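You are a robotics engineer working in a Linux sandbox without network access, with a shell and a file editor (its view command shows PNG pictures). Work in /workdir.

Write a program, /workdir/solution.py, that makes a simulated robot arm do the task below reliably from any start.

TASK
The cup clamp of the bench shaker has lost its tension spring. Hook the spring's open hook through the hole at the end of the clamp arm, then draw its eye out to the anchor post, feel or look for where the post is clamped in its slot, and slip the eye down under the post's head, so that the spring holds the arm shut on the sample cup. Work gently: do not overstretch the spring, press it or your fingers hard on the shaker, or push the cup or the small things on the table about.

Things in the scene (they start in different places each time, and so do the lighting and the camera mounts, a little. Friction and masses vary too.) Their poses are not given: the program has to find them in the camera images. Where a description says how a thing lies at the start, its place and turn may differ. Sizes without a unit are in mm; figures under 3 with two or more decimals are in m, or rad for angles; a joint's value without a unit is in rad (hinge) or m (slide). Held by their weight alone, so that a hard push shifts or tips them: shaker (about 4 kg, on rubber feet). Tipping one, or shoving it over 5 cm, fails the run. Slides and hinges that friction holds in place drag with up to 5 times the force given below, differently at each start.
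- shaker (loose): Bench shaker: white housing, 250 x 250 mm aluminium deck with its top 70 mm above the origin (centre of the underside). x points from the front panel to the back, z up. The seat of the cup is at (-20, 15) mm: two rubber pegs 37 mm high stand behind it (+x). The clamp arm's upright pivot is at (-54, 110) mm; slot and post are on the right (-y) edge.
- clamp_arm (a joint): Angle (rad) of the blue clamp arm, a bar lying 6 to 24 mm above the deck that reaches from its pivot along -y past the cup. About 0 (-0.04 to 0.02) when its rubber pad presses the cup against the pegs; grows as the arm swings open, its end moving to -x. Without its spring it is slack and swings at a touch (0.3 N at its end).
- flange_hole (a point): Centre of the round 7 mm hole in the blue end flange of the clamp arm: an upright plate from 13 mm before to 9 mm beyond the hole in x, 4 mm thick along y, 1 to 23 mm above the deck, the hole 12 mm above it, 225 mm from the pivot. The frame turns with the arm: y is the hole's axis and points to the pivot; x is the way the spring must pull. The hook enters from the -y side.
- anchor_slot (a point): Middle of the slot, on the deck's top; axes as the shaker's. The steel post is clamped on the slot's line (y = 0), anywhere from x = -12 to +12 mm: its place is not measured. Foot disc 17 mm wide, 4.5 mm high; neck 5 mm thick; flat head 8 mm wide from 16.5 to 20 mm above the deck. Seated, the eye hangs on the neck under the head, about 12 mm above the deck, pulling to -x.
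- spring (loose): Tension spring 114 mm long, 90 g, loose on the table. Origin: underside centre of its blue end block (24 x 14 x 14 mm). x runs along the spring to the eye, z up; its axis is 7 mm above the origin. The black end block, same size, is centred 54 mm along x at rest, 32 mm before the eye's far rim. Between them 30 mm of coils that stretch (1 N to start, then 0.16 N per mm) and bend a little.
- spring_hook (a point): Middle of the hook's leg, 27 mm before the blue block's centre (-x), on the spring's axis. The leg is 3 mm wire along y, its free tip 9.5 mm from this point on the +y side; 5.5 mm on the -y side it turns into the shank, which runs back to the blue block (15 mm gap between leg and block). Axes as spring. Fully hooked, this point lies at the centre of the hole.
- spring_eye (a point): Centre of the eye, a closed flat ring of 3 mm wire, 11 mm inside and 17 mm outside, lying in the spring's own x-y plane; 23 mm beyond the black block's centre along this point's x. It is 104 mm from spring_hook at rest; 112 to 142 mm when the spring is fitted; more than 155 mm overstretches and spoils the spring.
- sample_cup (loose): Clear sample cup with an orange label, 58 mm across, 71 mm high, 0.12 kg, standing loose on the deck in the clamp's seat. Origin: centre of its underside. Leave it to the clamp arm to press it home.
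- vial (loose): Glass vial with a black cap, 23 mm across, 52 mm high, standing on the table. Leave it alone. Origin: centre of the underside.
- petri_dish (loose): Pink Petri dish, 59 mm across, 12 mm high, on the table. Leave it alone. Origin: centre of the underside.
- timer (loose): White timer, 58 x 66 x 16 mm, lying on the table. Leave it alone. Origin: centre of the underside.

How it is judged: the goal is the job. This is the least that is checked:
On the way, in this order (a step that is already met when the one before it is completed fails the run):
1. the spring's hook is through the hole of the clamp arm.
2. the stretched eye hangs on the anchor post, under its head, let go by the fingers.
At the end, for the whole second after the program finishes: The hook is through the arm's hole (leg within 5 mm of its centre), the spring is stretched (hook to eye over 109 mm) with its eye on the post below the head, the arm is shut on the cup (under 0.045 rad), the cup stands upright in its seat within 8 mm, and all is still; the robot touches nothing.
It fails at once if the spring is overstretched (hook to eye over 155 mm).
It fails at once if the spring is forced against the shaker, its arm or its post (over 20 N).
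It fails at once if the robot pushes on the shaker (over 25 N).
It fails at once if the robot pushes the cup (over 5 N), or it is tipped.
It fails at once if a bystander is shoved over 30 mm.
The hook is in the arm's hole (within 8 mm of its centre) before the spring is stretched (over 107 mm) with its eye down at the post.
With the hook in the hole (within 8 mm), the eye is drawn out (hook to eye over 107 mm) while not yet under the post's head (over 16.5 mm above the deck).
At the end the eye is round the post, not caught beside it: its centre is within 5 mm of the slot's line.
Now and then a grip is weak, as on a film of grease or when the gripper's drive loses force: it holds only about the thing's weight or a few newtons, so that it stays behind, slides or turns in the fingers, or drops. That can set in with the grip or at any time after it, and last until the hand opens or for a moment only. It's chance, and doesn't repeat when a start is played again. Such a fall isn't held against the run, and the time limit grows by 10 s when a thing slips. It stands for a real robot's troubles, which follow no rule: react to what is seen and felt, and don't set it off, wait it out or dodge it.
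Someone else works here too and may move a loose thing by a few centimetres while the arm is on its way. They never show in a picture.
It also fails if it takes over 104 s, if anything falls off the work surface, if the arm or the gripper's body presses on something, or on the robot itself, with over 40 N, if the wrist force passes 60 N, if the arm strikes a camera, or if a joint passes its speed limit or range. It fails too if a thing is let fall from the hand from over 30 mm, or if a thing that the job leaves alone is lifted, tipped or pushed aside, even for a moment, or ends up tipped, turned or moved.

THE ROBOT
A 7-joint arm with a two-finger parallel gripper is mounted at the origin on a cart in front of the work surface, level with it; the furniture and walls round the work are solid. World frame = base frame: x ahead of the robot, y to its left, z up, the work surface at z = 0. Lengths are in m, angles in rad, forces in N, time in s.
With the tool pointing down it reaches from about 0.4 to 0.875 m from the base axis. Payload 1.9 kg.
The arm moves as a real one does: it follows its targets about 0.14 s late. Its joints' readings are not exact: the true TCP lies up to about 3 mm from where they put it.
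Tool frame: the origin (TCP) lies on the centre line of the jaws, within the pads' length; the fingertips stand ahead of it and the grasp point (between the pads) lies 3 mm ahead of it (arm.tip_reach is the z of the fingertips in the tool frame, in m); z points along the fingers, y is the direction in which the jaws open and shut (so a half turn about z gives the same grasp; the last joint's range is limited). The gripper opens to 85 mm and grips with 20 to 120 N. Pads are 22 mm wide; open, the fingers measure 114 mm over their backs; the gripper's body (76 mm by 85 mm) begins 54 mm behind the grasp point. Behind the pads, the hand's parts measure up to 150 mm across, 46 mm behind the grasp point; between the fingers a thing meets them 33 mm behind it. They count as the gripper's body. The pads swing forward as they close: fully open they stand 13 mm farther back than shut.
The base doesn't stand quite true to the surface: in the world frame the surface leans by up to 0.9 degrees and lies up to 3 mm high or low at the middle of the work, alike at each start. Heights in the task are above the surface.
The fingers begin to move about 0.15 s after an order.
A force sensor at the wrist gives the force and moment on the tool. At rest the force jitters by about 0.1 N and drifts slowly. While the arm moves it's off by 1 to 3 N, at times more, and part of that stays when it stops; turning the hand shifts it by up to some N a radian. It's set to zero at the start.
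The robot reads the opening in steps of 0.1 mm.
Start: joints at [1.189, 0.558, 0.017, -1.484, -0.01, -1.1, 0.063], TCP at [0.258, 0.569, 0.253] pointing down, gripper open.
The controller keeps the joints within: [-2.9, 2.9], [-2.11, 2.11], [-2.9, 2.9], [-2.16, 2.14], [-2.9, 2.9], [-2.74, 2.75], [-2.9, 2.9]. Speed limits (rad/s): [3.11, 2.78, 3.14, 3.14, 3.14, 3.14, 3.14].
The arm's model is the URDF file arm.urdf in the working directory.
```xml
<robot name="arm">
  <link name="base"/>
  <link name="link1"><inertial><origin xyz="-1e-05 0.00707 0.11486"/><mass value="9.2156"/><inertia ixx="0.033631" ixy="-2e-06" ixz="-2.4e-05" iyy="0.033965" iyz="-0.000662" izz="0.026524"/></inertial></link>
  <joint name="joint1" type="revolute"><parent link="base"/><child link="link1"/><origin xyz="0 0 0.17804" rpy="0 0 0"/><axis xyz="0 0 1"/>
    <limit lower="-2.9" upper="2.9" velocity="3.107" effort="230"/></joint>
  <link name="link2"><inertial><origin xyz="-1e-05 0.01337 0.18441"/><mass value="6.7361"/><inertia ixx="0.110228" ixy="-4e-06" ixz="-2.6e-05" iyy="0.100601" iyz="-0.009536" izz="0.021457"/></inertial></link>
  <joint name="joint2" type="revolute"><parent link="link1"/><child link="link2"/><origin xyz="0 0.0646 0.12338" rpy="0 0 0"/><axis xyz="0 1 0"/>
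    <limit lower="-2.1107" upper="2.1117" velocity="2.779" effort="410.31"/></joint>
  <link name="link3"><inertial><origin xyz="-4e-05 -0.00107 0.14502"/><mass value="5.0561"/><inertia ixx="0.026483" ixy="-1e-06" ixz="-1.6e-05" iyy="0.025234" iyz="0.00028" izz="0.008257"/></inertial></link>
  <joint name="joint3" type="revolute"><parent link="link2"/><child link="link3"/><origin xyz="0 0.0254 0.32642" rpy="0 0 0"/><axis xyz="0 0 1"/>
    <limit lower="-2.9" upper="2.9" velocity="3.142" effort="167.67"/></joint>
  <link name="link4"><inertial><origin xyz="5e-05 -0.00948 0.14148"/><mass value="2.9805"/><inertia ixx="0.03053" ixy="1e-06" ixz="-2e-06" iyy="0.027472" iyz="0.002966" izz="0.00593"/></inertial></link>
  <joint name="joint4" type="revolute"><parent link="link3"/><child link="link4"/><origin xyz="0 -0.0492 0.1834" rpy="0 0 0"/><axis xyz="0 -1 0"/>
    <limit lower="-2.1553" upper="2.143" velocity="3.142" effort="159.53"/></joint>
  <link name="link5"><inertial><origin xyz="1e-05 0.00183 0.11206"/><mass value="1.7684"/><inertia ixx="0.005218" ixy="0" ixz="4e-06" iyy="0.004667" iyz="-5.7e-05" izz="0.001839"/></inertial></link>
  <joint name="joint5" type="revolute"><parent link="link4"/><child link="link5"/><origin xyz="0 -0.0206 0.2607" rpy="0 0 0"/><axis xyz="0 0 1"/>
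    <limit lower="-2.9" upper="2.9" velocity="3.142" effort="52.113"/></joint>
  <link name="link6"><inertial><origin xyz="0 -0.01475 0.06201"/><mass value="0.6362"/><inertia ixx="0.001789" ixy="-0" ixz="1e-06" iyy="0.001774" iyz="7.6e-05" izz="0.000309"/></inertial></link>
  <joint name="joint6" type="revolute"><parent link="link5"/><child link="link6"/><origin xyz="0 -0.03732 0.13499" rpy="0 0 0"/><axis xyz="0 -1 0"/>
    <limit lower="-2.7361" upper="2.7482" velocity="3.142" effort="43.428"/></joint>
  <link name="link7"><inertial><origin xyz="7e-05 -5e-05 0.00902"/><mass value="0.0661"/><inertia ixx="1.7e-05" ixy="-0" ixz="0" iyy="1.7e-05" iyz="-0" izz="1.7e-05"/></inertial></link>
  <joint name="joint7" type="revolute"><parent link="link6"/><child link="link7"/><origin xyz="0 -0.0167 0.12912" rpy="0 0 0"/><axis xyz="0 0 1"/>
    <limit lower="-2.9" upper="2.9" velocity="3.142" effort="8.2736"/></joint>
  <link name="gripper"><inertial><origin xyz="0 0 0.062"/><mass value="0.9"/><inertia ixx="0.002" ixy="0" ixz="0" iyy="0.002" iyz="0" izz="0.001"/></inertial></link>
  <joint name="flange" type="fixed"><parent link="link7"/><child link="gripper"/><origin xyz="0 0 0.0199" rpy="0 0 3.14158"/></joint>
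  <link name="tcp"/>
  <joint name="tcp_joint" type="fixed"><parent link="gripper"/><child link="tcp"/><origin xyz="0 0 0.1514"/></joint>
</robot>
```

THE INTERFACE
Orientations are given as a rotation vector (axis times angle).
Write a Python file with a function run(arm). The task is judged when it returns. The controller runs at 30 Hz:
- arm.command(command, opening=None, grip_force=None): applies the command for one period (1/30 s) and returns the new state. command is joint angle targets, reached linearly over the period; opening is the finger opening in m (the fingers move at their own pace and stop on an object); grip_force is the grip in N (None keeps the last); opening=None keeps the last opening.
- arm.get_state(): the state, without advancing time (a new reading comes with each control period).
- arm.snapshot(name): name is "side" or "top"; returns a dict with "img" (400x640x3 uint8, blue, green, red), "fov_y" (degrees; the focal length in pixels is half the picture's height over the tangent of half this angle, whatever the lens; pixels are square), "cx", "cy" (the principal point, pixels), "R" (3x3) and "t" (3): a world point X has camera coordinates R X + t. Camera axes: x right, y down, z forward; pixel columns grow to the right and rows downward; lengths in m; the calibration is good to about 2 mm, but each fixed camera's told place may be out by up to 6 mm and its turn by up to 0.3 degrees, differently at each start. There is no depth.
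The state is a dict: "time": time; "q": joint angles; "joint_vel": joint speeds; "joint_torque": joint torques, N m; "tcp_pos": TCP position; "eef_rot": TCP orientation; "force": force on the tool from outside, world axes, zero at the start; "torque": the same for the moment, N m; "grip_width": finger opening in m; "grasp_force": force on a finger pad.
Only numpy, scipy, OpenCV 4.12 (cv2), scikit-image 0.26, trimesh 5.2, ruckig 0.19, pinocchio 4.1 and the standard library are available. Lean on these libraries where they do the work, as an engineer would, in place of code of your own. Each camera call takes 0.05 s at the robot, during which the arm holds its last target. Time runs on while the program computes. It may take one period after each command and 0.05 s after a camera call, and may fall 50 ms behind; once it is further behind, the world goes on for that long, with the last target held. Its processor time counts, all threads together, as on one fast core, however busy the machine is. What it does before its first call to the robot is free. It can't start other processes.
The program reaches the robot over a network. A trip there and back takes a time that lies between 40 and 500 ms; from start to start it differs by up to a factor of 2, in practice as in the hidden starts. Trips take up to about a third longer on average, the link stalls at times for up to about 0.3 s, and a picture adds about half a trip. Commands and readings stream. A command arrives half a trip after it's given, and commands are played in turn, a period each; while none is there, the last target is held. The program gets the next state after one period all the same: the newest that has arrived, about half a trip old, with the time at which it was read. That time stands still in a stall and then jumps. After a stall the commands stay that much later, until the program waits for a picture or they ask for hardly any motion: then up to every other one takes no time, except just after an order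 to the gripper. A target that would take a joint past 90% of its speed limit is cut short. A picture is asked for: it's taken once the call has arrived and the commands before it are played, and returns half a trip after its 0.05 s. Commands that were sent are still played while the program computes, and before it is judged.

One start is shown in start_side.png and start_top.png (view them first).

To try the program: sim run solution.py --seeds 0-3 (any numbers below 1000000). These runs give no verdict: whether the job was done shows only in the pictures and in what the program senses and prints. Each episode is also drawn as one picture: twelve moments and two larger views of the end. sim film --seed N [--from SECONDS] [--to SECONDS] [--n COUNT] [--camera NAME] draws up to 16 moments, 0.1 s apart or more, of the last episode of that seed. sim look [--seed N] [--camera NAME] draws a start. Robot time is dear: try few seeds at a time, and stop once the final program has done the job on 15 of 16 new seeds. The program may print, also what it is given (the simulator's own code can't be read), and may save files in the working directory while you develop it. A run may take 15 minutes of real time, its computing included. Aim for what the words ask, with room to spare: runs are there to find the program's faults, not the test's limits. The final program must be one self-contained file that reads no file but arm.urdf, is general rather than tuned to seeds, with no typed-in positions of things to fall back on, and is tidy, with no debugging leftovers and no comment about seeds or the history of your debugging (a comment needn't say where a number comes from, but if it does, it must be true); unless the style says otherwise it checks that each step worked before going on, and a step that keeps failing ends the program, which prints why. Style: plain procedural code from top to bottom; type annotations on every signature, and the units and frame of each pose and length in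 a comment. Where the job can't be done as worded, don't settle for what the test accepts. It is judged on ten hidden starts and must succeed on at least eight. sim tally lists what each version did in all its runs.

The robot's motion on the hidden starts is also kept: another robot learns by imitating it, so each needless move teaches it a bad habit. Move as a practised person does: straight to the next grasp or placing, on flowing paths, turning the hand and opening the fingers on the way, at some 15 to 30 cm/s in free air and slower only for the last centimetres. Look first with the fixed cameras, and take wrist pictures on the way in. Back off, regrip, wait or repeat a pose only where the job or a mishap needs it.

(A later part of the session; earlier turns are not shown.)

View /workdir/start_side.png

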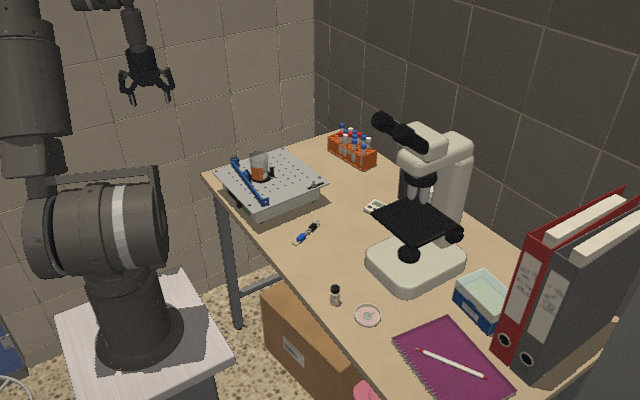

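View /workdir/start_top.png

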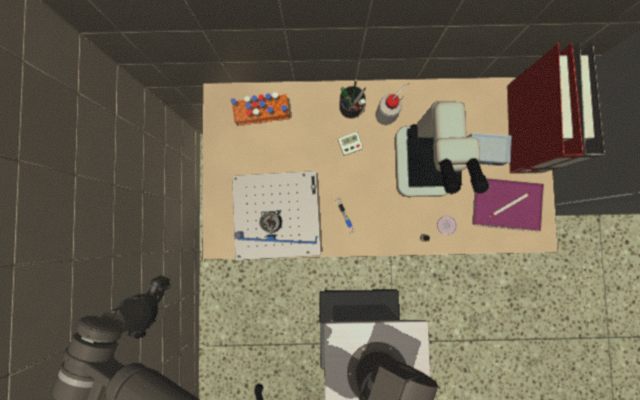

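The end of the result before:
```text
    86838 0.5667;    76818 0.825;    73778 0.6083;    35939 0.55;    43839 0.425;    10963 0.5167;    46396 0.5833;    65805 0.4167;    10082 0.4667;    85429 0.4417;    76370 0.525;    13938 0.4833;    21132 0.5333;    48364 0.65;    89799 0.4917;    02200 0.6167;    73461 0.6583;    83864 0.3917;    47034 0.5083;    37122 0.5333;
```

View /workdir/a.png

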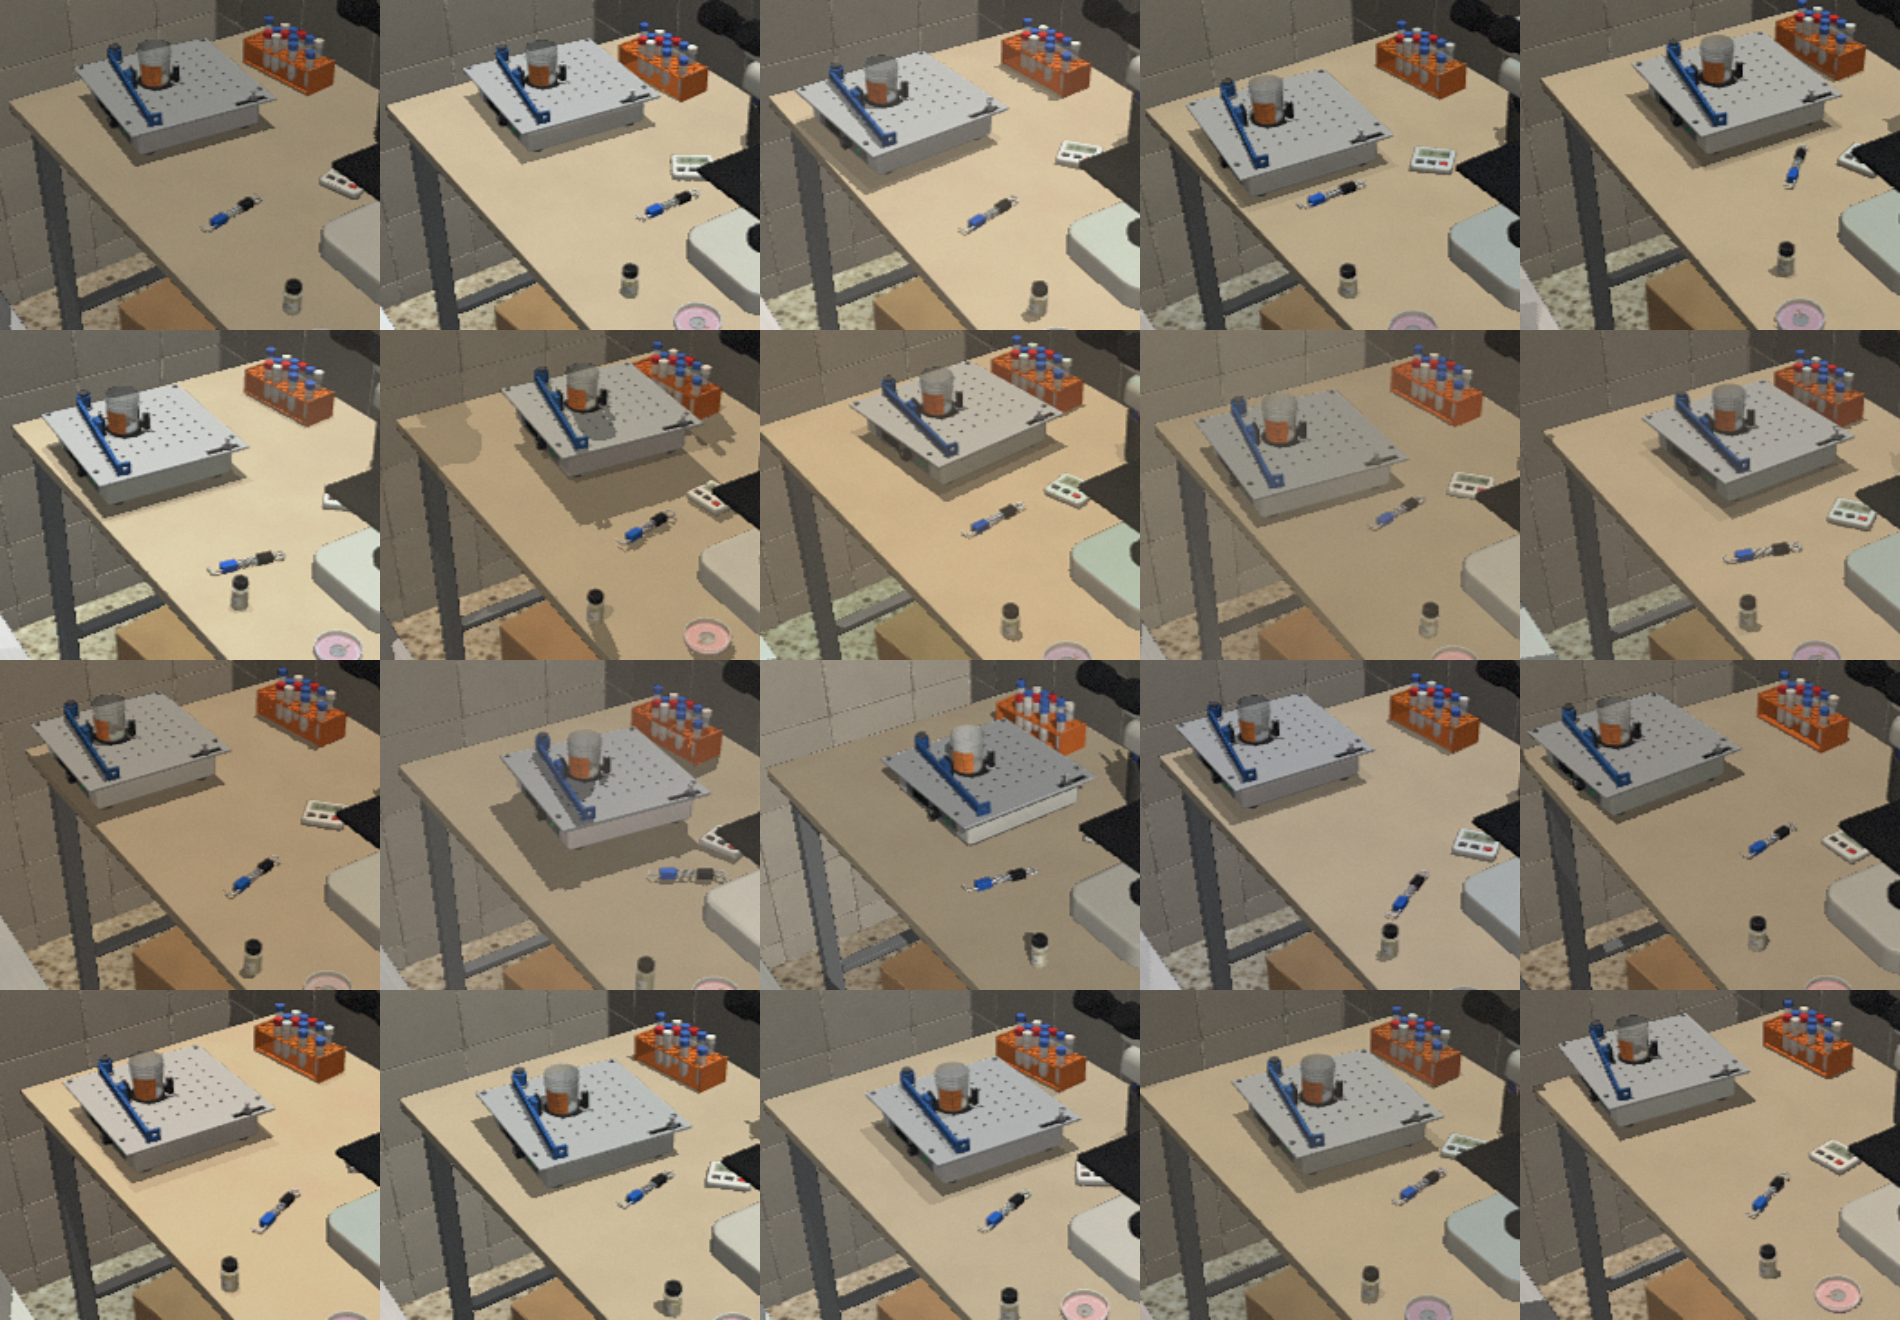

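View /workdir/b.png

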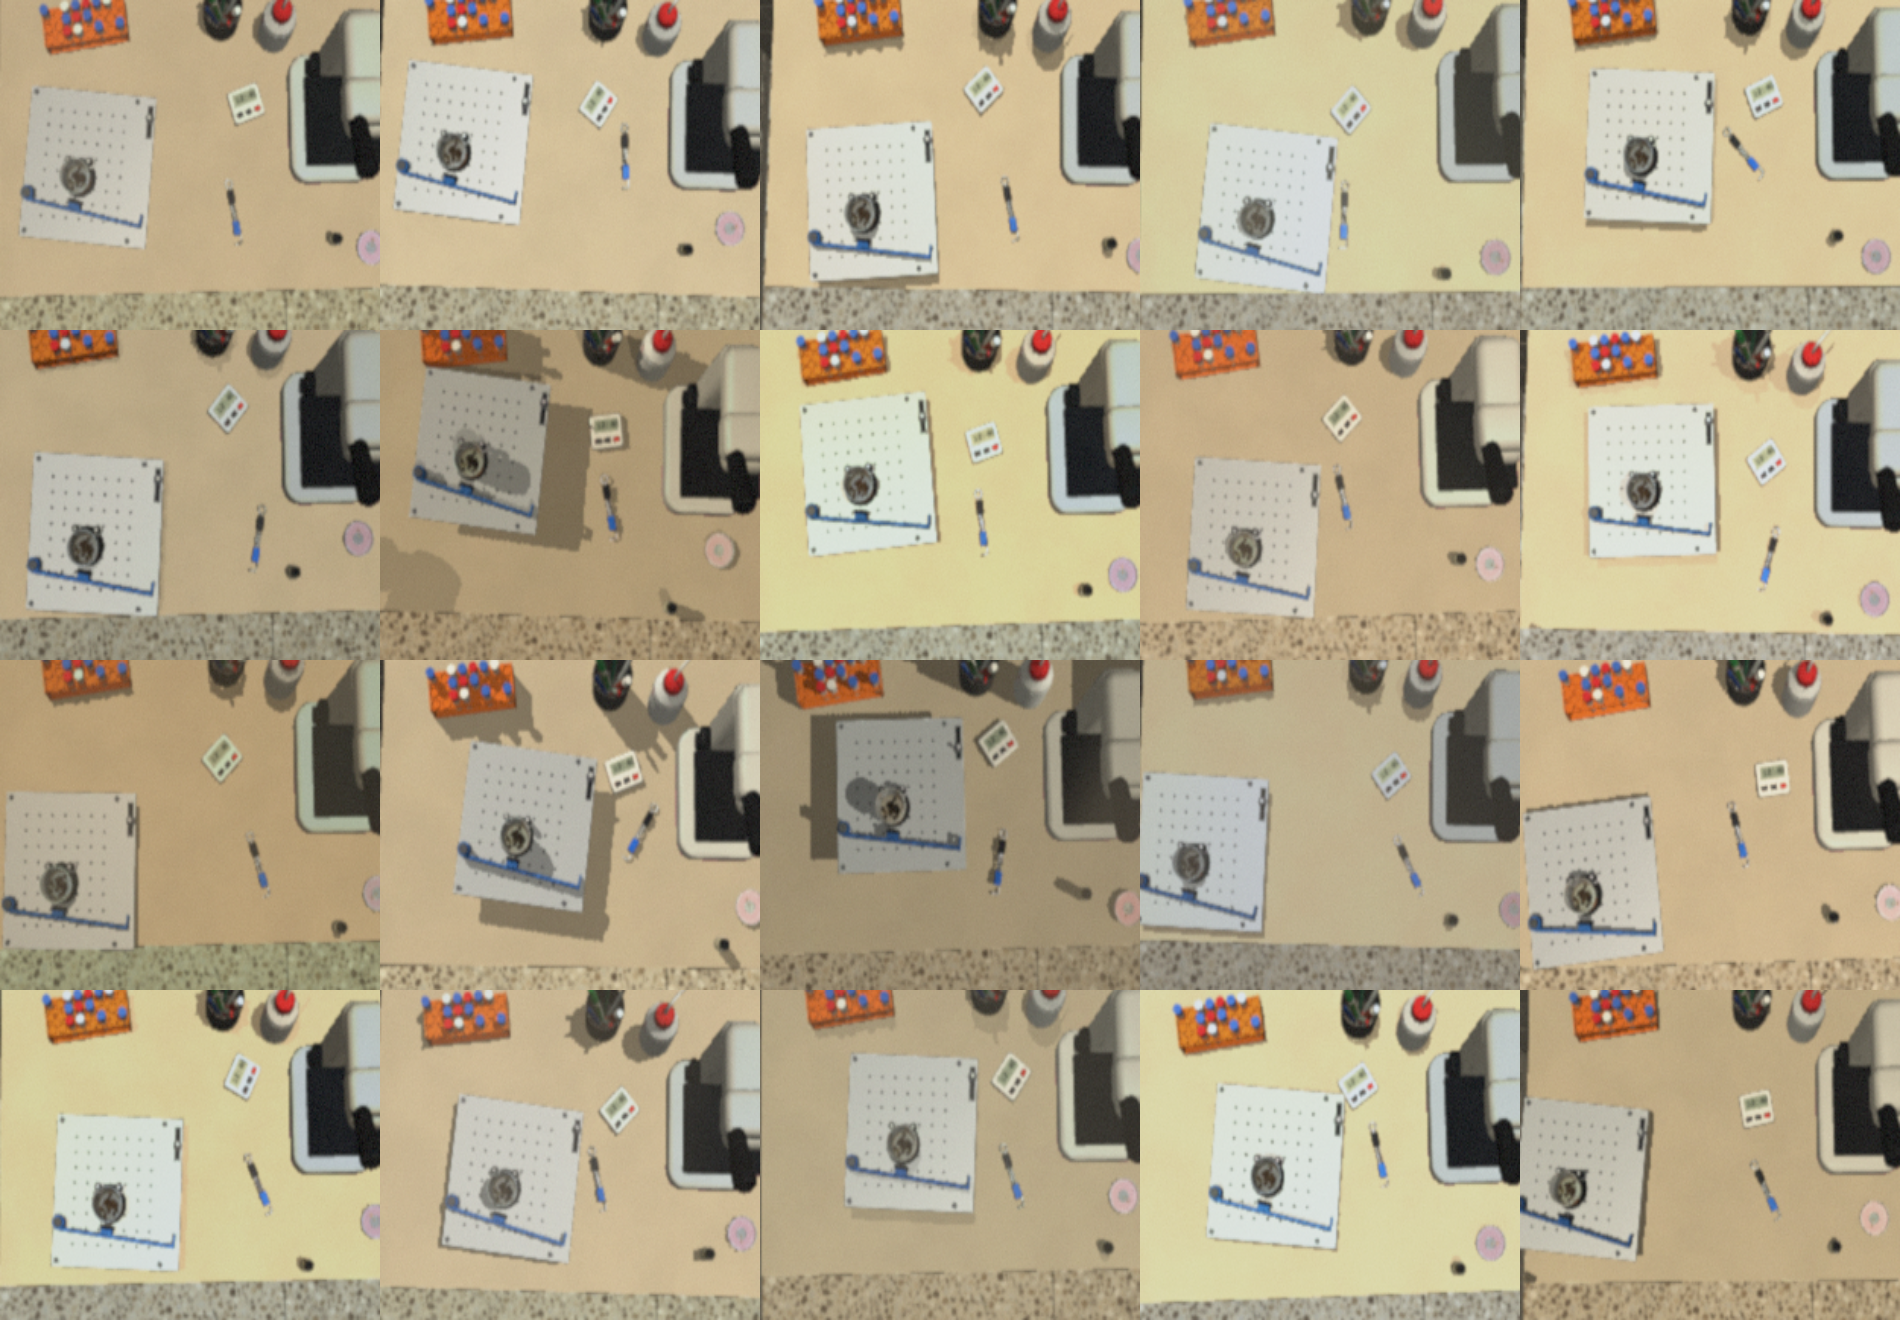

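```bash
cd /workdir; cat > vis.py <<'E'
from dataclasses import dataclass, replace
from typing import Any, Callable
import cv2, numpy as np
from scipy.optimize import least_squares
from scipy.spatial.transform import Rotation
from scipy.special import ndtr
cv2.setNumThreads(1)
MM=1e-3
def pose(x=0.,y=0.,z=0.,yaw=0.,pitch=0.,roll=0.):
    T=np.eye(4); T[:3,:3]=Rotation.from_euler('ZYX',[yaw,pitch,roll]).as_matrix(); T[:3,3]=x,y,z; return T
def apply(T,p): return np.asarray(p)@T[:3,:3].T+T[:3,3]
@dataclass
class View:
    img: np.ndarray; T: np.ndarray; f: float; c: np.ndarray; blur: float; k1: float=0.
SURFACE=np.eye(4)
K1={'top':0.,'side':0.}
def view(s,name):
    T=np.eye(4); T[:3,:3]=s['R']; T[:3,3]=s['t']
    return View(s['img'].astype(np.float32),T@SURFACE,200/np.tan(np.radians(s['fov_y']/2)),np.array([s['cx'],s['cy']]),{'top':.75,'side':.4}[name],K1[name])
def project(v,p):
    c=apply(v.T,p); n=c[...,:2]/c[...,2:]; return n*(1+v.k1*(n*n).sum(-1,keepdims=True))*v.f+v.c
def unproject(v,uv,z):
    C=np.linalg.inv(v.T); n=(np.asarray(uv)-v.c)/v.f; n=n/(1+v.k1*n@n); d=C[:3,:3]@np.r_[n,1]; return C[:3,3]+d*(z-C[2,3])/d[2]
DOTS=np.array([[x,y,70] for x in np.arange(-87.5,88,25) for y in np.arange(-65,86,25)]+[[x,y,70.5] for x in(-115,115) for y in (-88,115)])*MM
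def darkness(v):
    g=v.img.mean(2); cl=cv2.morphologyEx(g,cv2.MORPH_CLOSE,np.ones((5,5),np.uint8)); return 1-g/np.maximum(cl,1)
def search_deck(v,centre,reach,yaws):
    step=2.5*MM; g=np.arange(-reach-.16,reach+.16,step)
    X,Y=np.meshgrid(centre[0]+g,centre[1]+g,indexing='ij')
    m=project(v,np.stack([X,Y,0*X+.07],-1)).astype(np.float32)
    flat=cv2.GaussianBlur(cv2.remap(np.minimum(darkness(v),.2),m[...,0],m[...,1],cv2.INTER_LINEAR),(0,0),.7)
    best=(-1,)
    marks=np.vstack([DOTS,[[x*MM,-.115,.07] for x in range(58,110,5)]])
    for a in yaws:
        t=np.zeros((129,129),np.float32); mask=np.zeros((129,129),np.uint8)
        ij=np.round(apply(pose(yaw=a),marks)[:,:2]/step+64).astype(int); t[ij[:,0],ij[:,1]]=1
        t=cv2.GaussianBlur(t,(0,0),1.)-cv2.GaussianBlur(t,(0,0),2.5)
        _,s,_,(j,i)=cv2.minMaxLoc(cv2.matchTemplate(flat,t,cv2.TM_CCORR))
        best=max(best,(s,X[i+64,0],Y[0,j+64],a))
    return np.array(best[1:]),best[0]
def dot_centres(v,uv):
    g=v.img.mean(2); o=np.arange(-3,4); ij=np.round(uv).astype(int)
    U=ij[:,0,None,None]+o[None,None,:]+0*o[None,:,None]; V=ij[:,1,None,None]+o[None,:,None]+0*o[None,None,:]
    w=g[V.clip(0,399),U.clip(0,639)]; r=np.hypot(U-uv[:,0,None,None],V-uv[:,1,None,None])
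    rim=np.where((r>2.4)&(r<3.4),w,np.nan).reshape(len(uv),-1); lo,mid,hi=np.nanpercentile(rim,[10,50,90],axis=1)
    d=np.clip(1-w/mid[:,None,None]-.025,0,None)*(r<2.4); s=d.sum((1,2))
    ok=(hi-lo<.12*mid)&(s>.12)&(s<4)
    return np.stack([(d*U).sum((1,2)),(d*V).sum((1,2))],1)[ok]/s[ok,None],ok
def refine_deck(v,p):
    for _ in range(3):
        uv,ok=dot_centres(v,project(v,apply(pose(p[0],p[1],0,p[2]),DOTS)))
        if ok.sum()<8: return p,0,uv,ok
        r=least_squares(lambda q:(project(v,apply(pose(q[0],q[1],0,q[2]),DOTS[ok]))-uv).ravel(),p,loss='cauchy',f_scale=.25,x_scale=[MM,MM,.01]); p=r.x
    return p,(np.hypot(*r.fun.reshape(-1,2).T)<.5).sum(),uv,ok
def layers(v,boxes,px):
    """boxes far to near: (pose,size)"""
    eye=np.linalg.inv(v.T)[:3,3]; T=np.array([b[0] for b in boxes]); half=T[:,:3,:3].transpose(0,2,1)*np.array([b[1] for b in boxes])[:,:,None]/2
    mid=T[:,None,:3,3]; mid=mid+half*np.sign((half*(eye-mid)).sum(2,keepdims=True))
    c=project(v,mid); a=project(v,mid+np.roll(half,1,1))-c; b=project(v,mid+np.roll(half,2,1))-c
    area=np.abs(a[...,0]*b[...,1]-a[...,1]*b[...,0]); cover=1
    for e in (a,b):
        n=np.linalg.norm(e,axis=2)+1e-9; nrm=np.stack([e[...,1],-e[...,0]],-1)/n[...,None]
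        d=nrm@px.T-(nrm*c).sum(2,keepdims=True); w=(area/n)[...,None]
        cover=cover*(ndtr((w-d)/v.blur)-ndtr((-w-d)/v.blur))
    free=np.ones(len(px))
    for k in range(len(boxes)-1,-1,-1):
        tot=cover[k].sum(0); cover[k]*=free/np.maximum(tot,1); free=free*(1-np.minimum(tot,1))
    return cover.reshape(-1,len(px)),free
def box(T,lo,hi):
    lo,hi=np.array(lo)*MM,np.array(hi)*MM; S=T.copy(); S[:3,3]=apply(T,(lo+hi)/2); return S,hi-lo
CH=np.array([[1,0,-1],[.15,.15,.15]],np.float32).T
LUM=np.full((3,1),1/3,np.float32)
DEBUG=[]
def fit(v,model,p0,ch,prior=None,focus=None,rounds=3):
    p=np.array(p0,float); prior=np.full(len(p),10.) if prior is None else np.array(prior)
    for it in range(rounds):
        bx=model(p); fb=bx if focus is None else focus(p)
        cs=np.array([[x,y,z] for x in(-.5,.5) for y in(-.5,.5) for z in(-.5,.5)])
        uv=np.vstack([project(v,apply(T,cs*s)) for T,s in fb]); lo=np.floor(uv.min(0)).astype(int)-5; hi=np.ceil(uv.max(0)).astype(int)+6
        U,V=np.meshgrid(np.arange(lo[0],hi[0]),np.arange(lo[1],hi[1])); px=np.c_[U.ravel(),V.ravel()].astype(float)
        I=v.img[V,U]@ch; _,free=layers(v,bx,px); w=(free.reshape(U.shape)**40).astype(np.float32)
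        G=lambda x:cv2.GaussianBlur(x,(15,15),1.)
        B=np.stack([G(I[...,k]*w) for k in range(I.shape[2])],-1)/(G(w)[...,None]+1e-12)
        use=layers(replace(v,blur=v.blur+.3),fb,px)[1]<.95
        I,B,pu=I.reshape(len(px),-1)[use],B.reshape(len(px),-1)[use],px[use]
        def render(q):
            L,fr=layers(v,model(q),pu); y=I-fr[:,None]*B
            n=len(L); reg=np.kron(np.eye(n//3),np.eye(3)-1/3)*.05+1e-6*np.eye(n)
            col=np.linalg.solve(L@L.T+reg,L@y); return y-L.T@col,col
        r=least_squares(lambda q:np.r_[render(q)[0].ravel(),4*(q-p0)/prior],p,loss='soft_l1',f_scale=6,diff_step=None,xtol=1e-10,ftol=3e-3,max_nfev=8); p=r.x
    res,col=render(p); full=(v.img[V,U]@ch).reshape(len(px),-1); mod=full*0; mod[use]=I-res; rr=full*0; rr[use]=res
    DEBUG.append((v.img[V,U],mod.reshape(*U.shape,-1),rr.reshape(*U.shape,-1)))
    return p,np.sqrt((res**2).mean()),col
def show(fn,items,k=7,n=4):
    out=[]
    for im,m,r in items:
        g=lambda x:np.repeat(x[...,:1],3,2)
        t=np.hstack([im*1.2,g(m)+60,128+3*g(r)]).clip(0,255).astype(np.uint8); out.append(cv2.resize(t,None,fx=k,fy=k,interpolation=cv2.INTER_NEAREST))
    H=max(o.shape[0] for o in out)+4;W=max(o.shape[1] for o in out)+4
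    out=[np.pad(o,((0,H-o.shape[0]),(0,W-o.shape[1]),(0,0))) for o in out]
    while len(out)%n: out.append(out[0]*0)
    cv2.imwrite(fn,np.vstack([np.hstack(out[i:i+n]) for i in range(0,len(out),n)]))
E
cat > c1.py <<'E'
from vis import *
import glob,pickle,time
np.set_printoptions(precision=2,suppress=True,linewidth=150)
S=[]
for f in sorted(glob.glob('data/g*.pkl')):
    d=pickle.load(open(f,'rb')); t=view(d['top'][0],'top'); s=view(d['side'][0],'side'); t0=time.process_time()
    p,sc=search_deck(t,(.6,.2),.25,np.arange(-.4,.41,.025)); p,n,uv,ok=refine_deck(t,p)
    p2,sc2=search_deck(s,p,.02,[p[2]]); p2,n2,uv2,ok2=refine_deck(s,p2)
    print(f,p*1e3,'%.2f'%sc,n,(p2-p)*1e3,'%.2f'%sc2,n2,'%.2f'%(time.process_time()-t0)); S.append((f,p,p2,uv,ok,uv2,ok2))
pickle.dump(S,open('data/decks.pkl','wb'))
E
OMP_NUM_THREADS=1 OPENBLAS_NUM_THREADS=1 python c1.py
```

```text
data/g0.pkl [ 579.94  238.2  -120.39] 2.70 42 [-11.71  -5.42   2.13] 2.32 25 0.12
data/g02200.pkl [ 565.21  338.24 -103.67] 2.72 40 [-4.23 -7.08  2.59] 2.30 29 0.12
data/g1.pkl [551.02 306.76 -98.7 ] 2.83 38 [-1.59  7.05  3.3 ] 2.40 28 0.13
data/g10082.pkl [592.7  343.32 -81.21] 2.74 41 [-10.74  -4.2    7.03] 2.10 25 0.12
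data/g10963.pkl [502.14 307.1   63.95] 2.49 38 [-16.27  -1.66   6.93] 2.32 27 0.12
data/g13938.pkl [ 488.52  266.76 -108.89] 2.48 40 [-4.4  -8.6  -1.16] 2.43 34 0.12
data/g2.pkl [539.19 233.55 107.66] 2.90 38 [  2.74 -17.02  -2.51] 2.34 26 0.12
data/g21132.pkl [581.34 256.94 -35.8 ] 2.68 40 [ 3.02 -0.44  1.12] 2.52 29 0.12
data/g3.pkl [571.99 376.41  20.43] 3.02 41 [-2.87 -7.41  0.87] 2.18 19 0.12
data/g35939.pkl [487.83 296.1  -61.74] 3.06 43 [-7.19  0.78 -3.59] 2.35 29 0.12
data/g37122.pkl [621.53 292.43 -98.23] 2.87 35 [-9.1  -0.02  6.61] 2.25 24 0.12
data/g43839.pkl [603.46 286.86  67.31] 2.44 41 [ -2.16 -11.86   2.93] 2.20 25 0.13
data/g46396.pkl [489.14 267.96 -85.79] 2.71 38 [-2.29  5.53  0.49] 2.46 34 0.12
data/g47034.pkl [599.57 253.96  33.91] 2.33 40 [-2.22  1.57  2.77] 2.33 28 0.13
data/g48364.pkl [471.96 373.03 -33.43] 2.67 40 [ -3.2  -12.87   4.18] 2.14 28 0.12
data/g65805.pkl [ 569.32  225.15 -111.68] 2.89 38 [10.75  7.61  3.23] 2.36 25 0.12
data/g73461.pkl [606.58 210.97   7.54] 2.86 39 [-1.02 -0.83  3.63] 2.22 29 0.13
data/g73778.pkl [500.36 378.41 -28.14] 2.55 37 [ 5.49  5.65 -3.77] 2.46 29 0.12
data/g76370.pkl [485.26 369.87  90.  ] 2.93 40 [ -4.29 -13.64   3.96] 2.13 27 0.13
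data/g76818.pkl [502.28 277.26 -54.64] 2.69 42 [-1.22  3.88  4.8 ] 2.55 33 0.12
data/g83864.pkl [ 542.36  240.6  -100.1 ] 2.61 39 [-17.59 -18.08   1.74] 2.57 24 0.12
data/g85429.pkl [584.73 218.97 -58.21] 2.56 40 [-8.55 -4.55 -1.73] 2.49 28 0.13
data/g86838.pkl [ 561.16  231.84 -106.69] 2.84 42 [-0.55 -6.83  8.82] 2.51 31 0.12
data/g89799.pkl [524.84 407.46 -99.36] 2.82 36 [-3.3   3.68 -0.78] 2.51 32 0.12
```

```bash
cd /workdir; export OMP_NUM_THREADS=1 OPENBLAS_NUM_THREADS=1
python - <<'E'
s=open('vis.py').read()
s=s.replace("np.minimum(darkness(v),.2)","np.minimum(darkness(v),.3)")
s=s.replace("marks=np.vstack([DOTS,[[x*MM,-.115,.07] for x in range(58,110,5)]])","""marks=np.vstack([DOTS,[[x*MM,-.115,.07] for x in range(58,110,5)],[[x*MM,y*MM,.07] for x in np.arange(-87.5,88,25) for y in (-90,110)],[[x*MM,y*MM,.07] for x in (-112.5,112.5) for y in np.arange(-65,86,25)]])
    wt=np.r_[np.ones(56),[3]*4,np.ones(11),[-.7]*30]""").replace("t[ij[:,0],ij[:,1]]=1","t[ij[:,0],ij[:,1]]=wt")
open('vis.py','w').write(s)
E
python c1.py; cat > c2.py <<'E'
from vis import *
import pickle
np.set_printoptions(precision=2,suppress=True,linewidth=150)
S=pickle.load(open('data/decks.pkl','rb')); V=[]
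for f,*_ in S:
    d=pickle.load(open(f,'rb')); V.append((view(d['top'][0],'top'),view(d['side'][0],'side')))
def res(x):
    g=x[:5]; SU=pose(.55,.15,g[0]*MM,0,g[1]*MM,g[2]*MM)@pose(-.55,-.15); out=[]
    for i,(f,p,p2,uv,ok,uv2,ok2) in enumerate(S):
        q=x[5+15*i:20+15*i]; T=SU@pose(p[0]+q[0]*MM,p[1]+q[1]*MM,0,p[2]+q[2]*MM)
        for k,(u,o) in enumerate(((uv,ok),(uv2,ok2))):
            e=q[3+6*k:9+6*k]; v=replace(V[i][k],T=pose(*(e*MM))@V[i][k].T,k1=g[3+k]*.01)
            r=(project(v,apply(T,DOTS[o]))-u).ravel()/(.09,.14)[k]; out+= [r/(1+(r/3)**2)**.25,e/[3,3,3,2.5,2.5,2.5]]
    return np.concatenate(out)
x=np.zeros(5+15*len(S)); r=least_squares(res,x,max_nfev=10); print(r.x[:5],np.sqrt(np.diag(np.linalg.inv(r.jac.T@r.jac)))[:5]); print(r.x[5:].reshape(-1,15).std(0), r.x[5:].reshape(-1,15).mean(0))
E
time python c2.py
```

```text
data/g0.pkl [ 579.94  238.2  -120.39] 3.97 42 [-11.71  -5.42   2.13] 3.93 25 0.21
data/g02200.pkl [ 565.21  338.24 -103.67] 3.95 40 [-4.23 -7.08  2.59] 3.83 29 0.18
data/g1.pkl [551.02 306.77 -98.7 ] 4.10 38 [-1.59  7.05  3.3 ] 4.05 28 0.18
data/g10082.pkl [592.7  343.32 -81.21] 3.86 41 [-10.74  -4.2    7.03] 3.26 25 0.18
data/g10963.pkl [502.14 307.1   63.95] 3.68 38 [-16.27  -1.66   6.93] 3.74 27 0.18
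data/g13938.pkl [ 488.52  266.76 -108.89] 3.66 40 [-4.4  -8.6  -1.16] 4.12 34 0.18
data/g2.pkl [539.19 233.55 107.66] 4.14 38 [  2.74 -17.02  -2.51] 3.93 26 0.18
data/g21132.pkl [581.34 256.94 -35.8 ] 3.84 40 [ 3.02 -0.44  1.12] 4.34 29 0.18
data/g3.pkl [571.99 376.41  20.43] 4.40 41 [-2.87 -7.41  0.87] 3.54 19 0.18
data/g35939.pkl [487.83 296.1  -61.74] 4.35 43 [-7.19  0.78 -3.59] 4.03 29 0.18
data/g37122.pkl [621.53 292.43 -98.23] 4.16 35 [-9.1  -0.02  6.61] 3.66 24 0.18
data/g43839.pkl [603.46 286.86  67.31] 3.74 41 [ -2.16 -11.86   2.93] 3.68 25 0.18
data/g46396.pkl [489.14 267.96 -85.79] 3.75 38 [-2.29  5.53  0.49] 3.92 34 0.18
data/g47034.pkl [599.57 253.96  33.91] 3.33 40 [-2.22  1.57  2.77] 3.83 28 0.18
data/g48364.pkl [471.96 373.03 -33.43] 3.79 40 [ -3.2  -12.87   4.18] 3.43 28 0.18
data/g65805.pkl [ 569.32  225.15 -111.68] 4.15 38 [10.75  7.61  3.23] 3.88 25 0.18
data/g73461.pkl [606.58 210.97   7.54] 3.97 39 [-1.02 -0.83  3.63] 3.71 29 0.18
data/g73778.pkl [500.36 378.41 -28.14] 3.79 37 [ 5.49  5.65 -3.77] 4.20 29 0.18
data/g76370.pkl [485.26 369.87  90.  ] 4.20 40 [ -4.29 -13.64   3.96] 3.54 27 0.18
data/g76818.pkl [502.28 277.26 -54.64] 3.91 42 [-1.22  3.88  4.8 ] 4.27 33 0.18
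data/g83864.pkl [ 542.36  240.6  -100.1 ] 3.81 39 [-17.59 -18.08   1.74] 4.13 24 0.18
data/g85429.pkl [584.73 218.97 -58.21] 3.61 40 [-8.55 -4.55 -1.73] 4.23 28 0.18
data/g86838.pkl [ 561.16  231.84 -106.69] 4.15 42 [-0.55 -6.83  8.82] 4.24 31 0.18
data/g89799.pkl [524.84 407.46 -99.36] 4.10 36 [-3.3   3.68 -0.77] 4.08 32 0.18
[-1.28  3.52 -4.08 -1.45 -2.55] [0.54 0.58 0.58 0.47 1.8 ]
[2.74 2.69 1.58 1.31 1.28 2.46 1.49 1.15 1.15 1.18 1.79 1.29 1.62 1.93 1.78] [-0.43 -0.31  1.13 -0.16 -0.11 -0.4   1.15 -0.1   0.07  0.04  0.44  0.09 -0.71 -0.88 -0.44]

real	0m11.144s
user	0m10.669s
sys	0m0.473s
```

```bash
cd /workdir; export OMP_NUM_THREADS=1 OPENBLAS_NUM_THREADS=1
cat > c3.py <<'E'
from vis import *
import pickle
np.set_printoptions(precision=2,suppress=True,linewidth=150)
S=pickle.load(open('data/decks.pkl','rb')); R=[];R2=[]; D1=[];D2=[]
def blue(v): return v.img[...,0]-v.img[...,2]
from scipy.ndimage import map_coordinates
for f,p,p2,*_ in S:
    d=pickle.load(open(f,'rb')); t,s=view(d['top'][0],'top'),view(d['side'][0],'side')
    Tt,Ts=pose(p[0],p[1],.07,p[2]),pose(p2[0],p2[1],.07,p2[2])
    A=lambda T,a:T@pose(-.054,.11,0,-a)
    pts=np.array([[-8,-y,18] for y in range(20,222,4)])*MM
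    a0=max(np.arange(-.05,.4,.004),key=lambda a:map_coordinates(blue(t),project(t,apply(A(Tt,a),pts)).T[::-1],order=1).sum())
    def m(q):
        F=A(Tt,a0+q[0]/225); x=q[1]-8
        return [box(F,(x-2.5,-70,6),(x+2.5,-25,24)),box(F,(x-2.5,-227,6),(x+2.5,-130,24)),box(F,(q[2]-13,q[3]-227,1),(q[2]+9,q[3]-223,23))]
    q,e,_=fit(t,m,[0,0,2,0],CH); a=a0+q[0]/225; D1.append(DEBUG[-1])
    def m2(q2):
        F=A(Ts,a)@pose(q2[0]*MM,q2[1]*MM)
        return [box(F,(-13,-226,6),(-13+q2[2],-150,q2[3])),box(F,(-13,-227,1),(9,-223,23)),box(F@pose(q2[4]*MM,0,q2[5]*MM),(-2,-226,10.5),(2,-224,13.5))]
    q2,e2,_=fit(s,m2,[q[2],0,5,24,0,0],CH,focus=lambda q2:[box(A(Ts,a)@pose(q2[0]*MM,q2[1]*MM),(-13,-227,1),(9,-205,23))]); D2.append(DEBUG[-1])
    print(f,'%.3f'%a,q[1:],'%.1f'%e,q2,'%.1f'%e2); R.append(np.r_[q[1:],q2,q2[0]-q[2]])
print(np.mean(R,0),np.std(R,0)); show('a.png',D2,6)
E
python c3.py
```

View /workdir/a.png

```text
data/g0.pkl 0.157 [-1.87  0.98 -0.43] 5.7 [ 1.7   1.56  5.44 23.29 -0.03 -1.04] 6.1
data/g02200.pkl 0.116 [-1.48  1.04  0.28] 4.8 [ 0.08  0.63  4.89 24.95  0.15  0.84] 5.7
data/g1.pkl 0.139 [-1.58  0.5  -0.44] 5.9 [-0.03 -0.31  5.41 22.36 -0.2  -0.14] 6.0
data/g10082.pkl 0.120 [-2.04  0.88 -0.33] 5.9 [ 1.2   1.63  5.36 23.78  0.45 -0.24] 6.1
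data/g10963.pkl 0.147 [-2.26 -0.09  0.07] 7.6 [ 0.64  0.7   5.64 23.86 -0.41  0.2 ] 4.8
data/g13938.pkl 0.135 [-1.61  0.57  0.53] 5.0 [ 0.33  1.9   5.75 23.54  0.46 -0.46] 5.6
data/g2.pkl 0.117 [-1.72  0.85  0.81] 6.6 [ 1.87  1.88  5.69 23.47 -0.55 -0.46] 4.7
data/g21132.pkl 0.141 [-2.52  0.64  0.54] 7.9 [ 0.08  0.88  5.9  23.82  0.13  0.16] 5.8
data/g3.pkl 0.100 [-1.66  0.95 -0.23] 7.1 [ 1.51  2.78  5.9  23.24 -0.04 -0.76] 5.9
data/g35939.pkl 0.114 [-1.46  0.76  0.69] 6.9 [ 0.62  1.21  5.35 23.24 -0.02 -0.52] 7.0
data/g37122.pkl 0.144 [-1.67  0.4   0.09] 5.1 [ 1.54  1.58  5.48 22.78  0.64  0.62] 5.5
data/g43839.pkl 0.160 [-2.44  0.18 -0.4 ] 6.7 [ 0.27  1.52  5.94 24.01  1.01  0.11] 5.1
data/g46396.pkl 0.131 [-1.31  1.52  1.09] 6.0 [ 0.49  0.35  5.83 22.87 -0.28  0.14] 3.6
data/g47034.pkl 0.129 [-2.51  0.55 -0.28] 7.3 [ 0.21  0.07  5.66 24.76  0.29 -0.19] 4.8
data/g48364.pkl 0.108 [-1.98  1.14 -0.14] 5.9 [ 0.69  1.77  5.61 23.25 -0.25 -0.44] 5.0
data/g65805.pkl 0.105 [-1.63  1.45  0.4 ] 5.0 [ 0.52  0.45  5.82 23.6   0.16 -0.61] 4.1
data/g73461.pkl 0.122 [ 0.35 -0.03  0.2 ] 5.0 [ 0.19  1.84  5.38 23.66  1.11 -0.89] 4.8
data/g73778.pkl 0.167 [-2.16 -0.52 -0.12] 5.4 [-0.76  0.3   5.41 23.14 -0.2  -0.28] 5.1
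data/g76370.pkl 0.143 [-1.06  1.78 -0.07] 7.5 [ 1.08  1.73  5.79 22.46  0.35 -0.33] 5.9
data/g76818.pkl 0.096 [-1.16  2.03  1.28] 6.8 [ 0.01  0.13  5.82 23.02  0.91 -0.87] 6.7
data/g83864.pkl 0.140 [-2.67  0.8   0.18] 6.3 [ 1.34  2.97  5.82 23.5   1.01 -0.72] 6.4
data/g85429.pkl 0.097 [-2.47 -0.17  0.74] 5.0 [ 1.01  1.1   5.71 23.27  0.06 -0.21] 5.9
data/g86838.pkl 0.141 [-1.32  1.68  1.21] 7.4 [ 1.12  0.9   5.4  23.53  0.81 -0.16] 5.1
data/g89799.pkl 0.168 [-0.57  1.59  0.56] 5.9 [-0.17 -0.13  6.26 21.1   1.48 -0.58] 6.0
[-1.7   0.81  0.26  0.65  1.14  5.64 23.35  0.29 -0.28 -0.16] [0.67 0.64 0.52 0.66 0.85 0.27 0.75 0.53 0.45 0.84]
```

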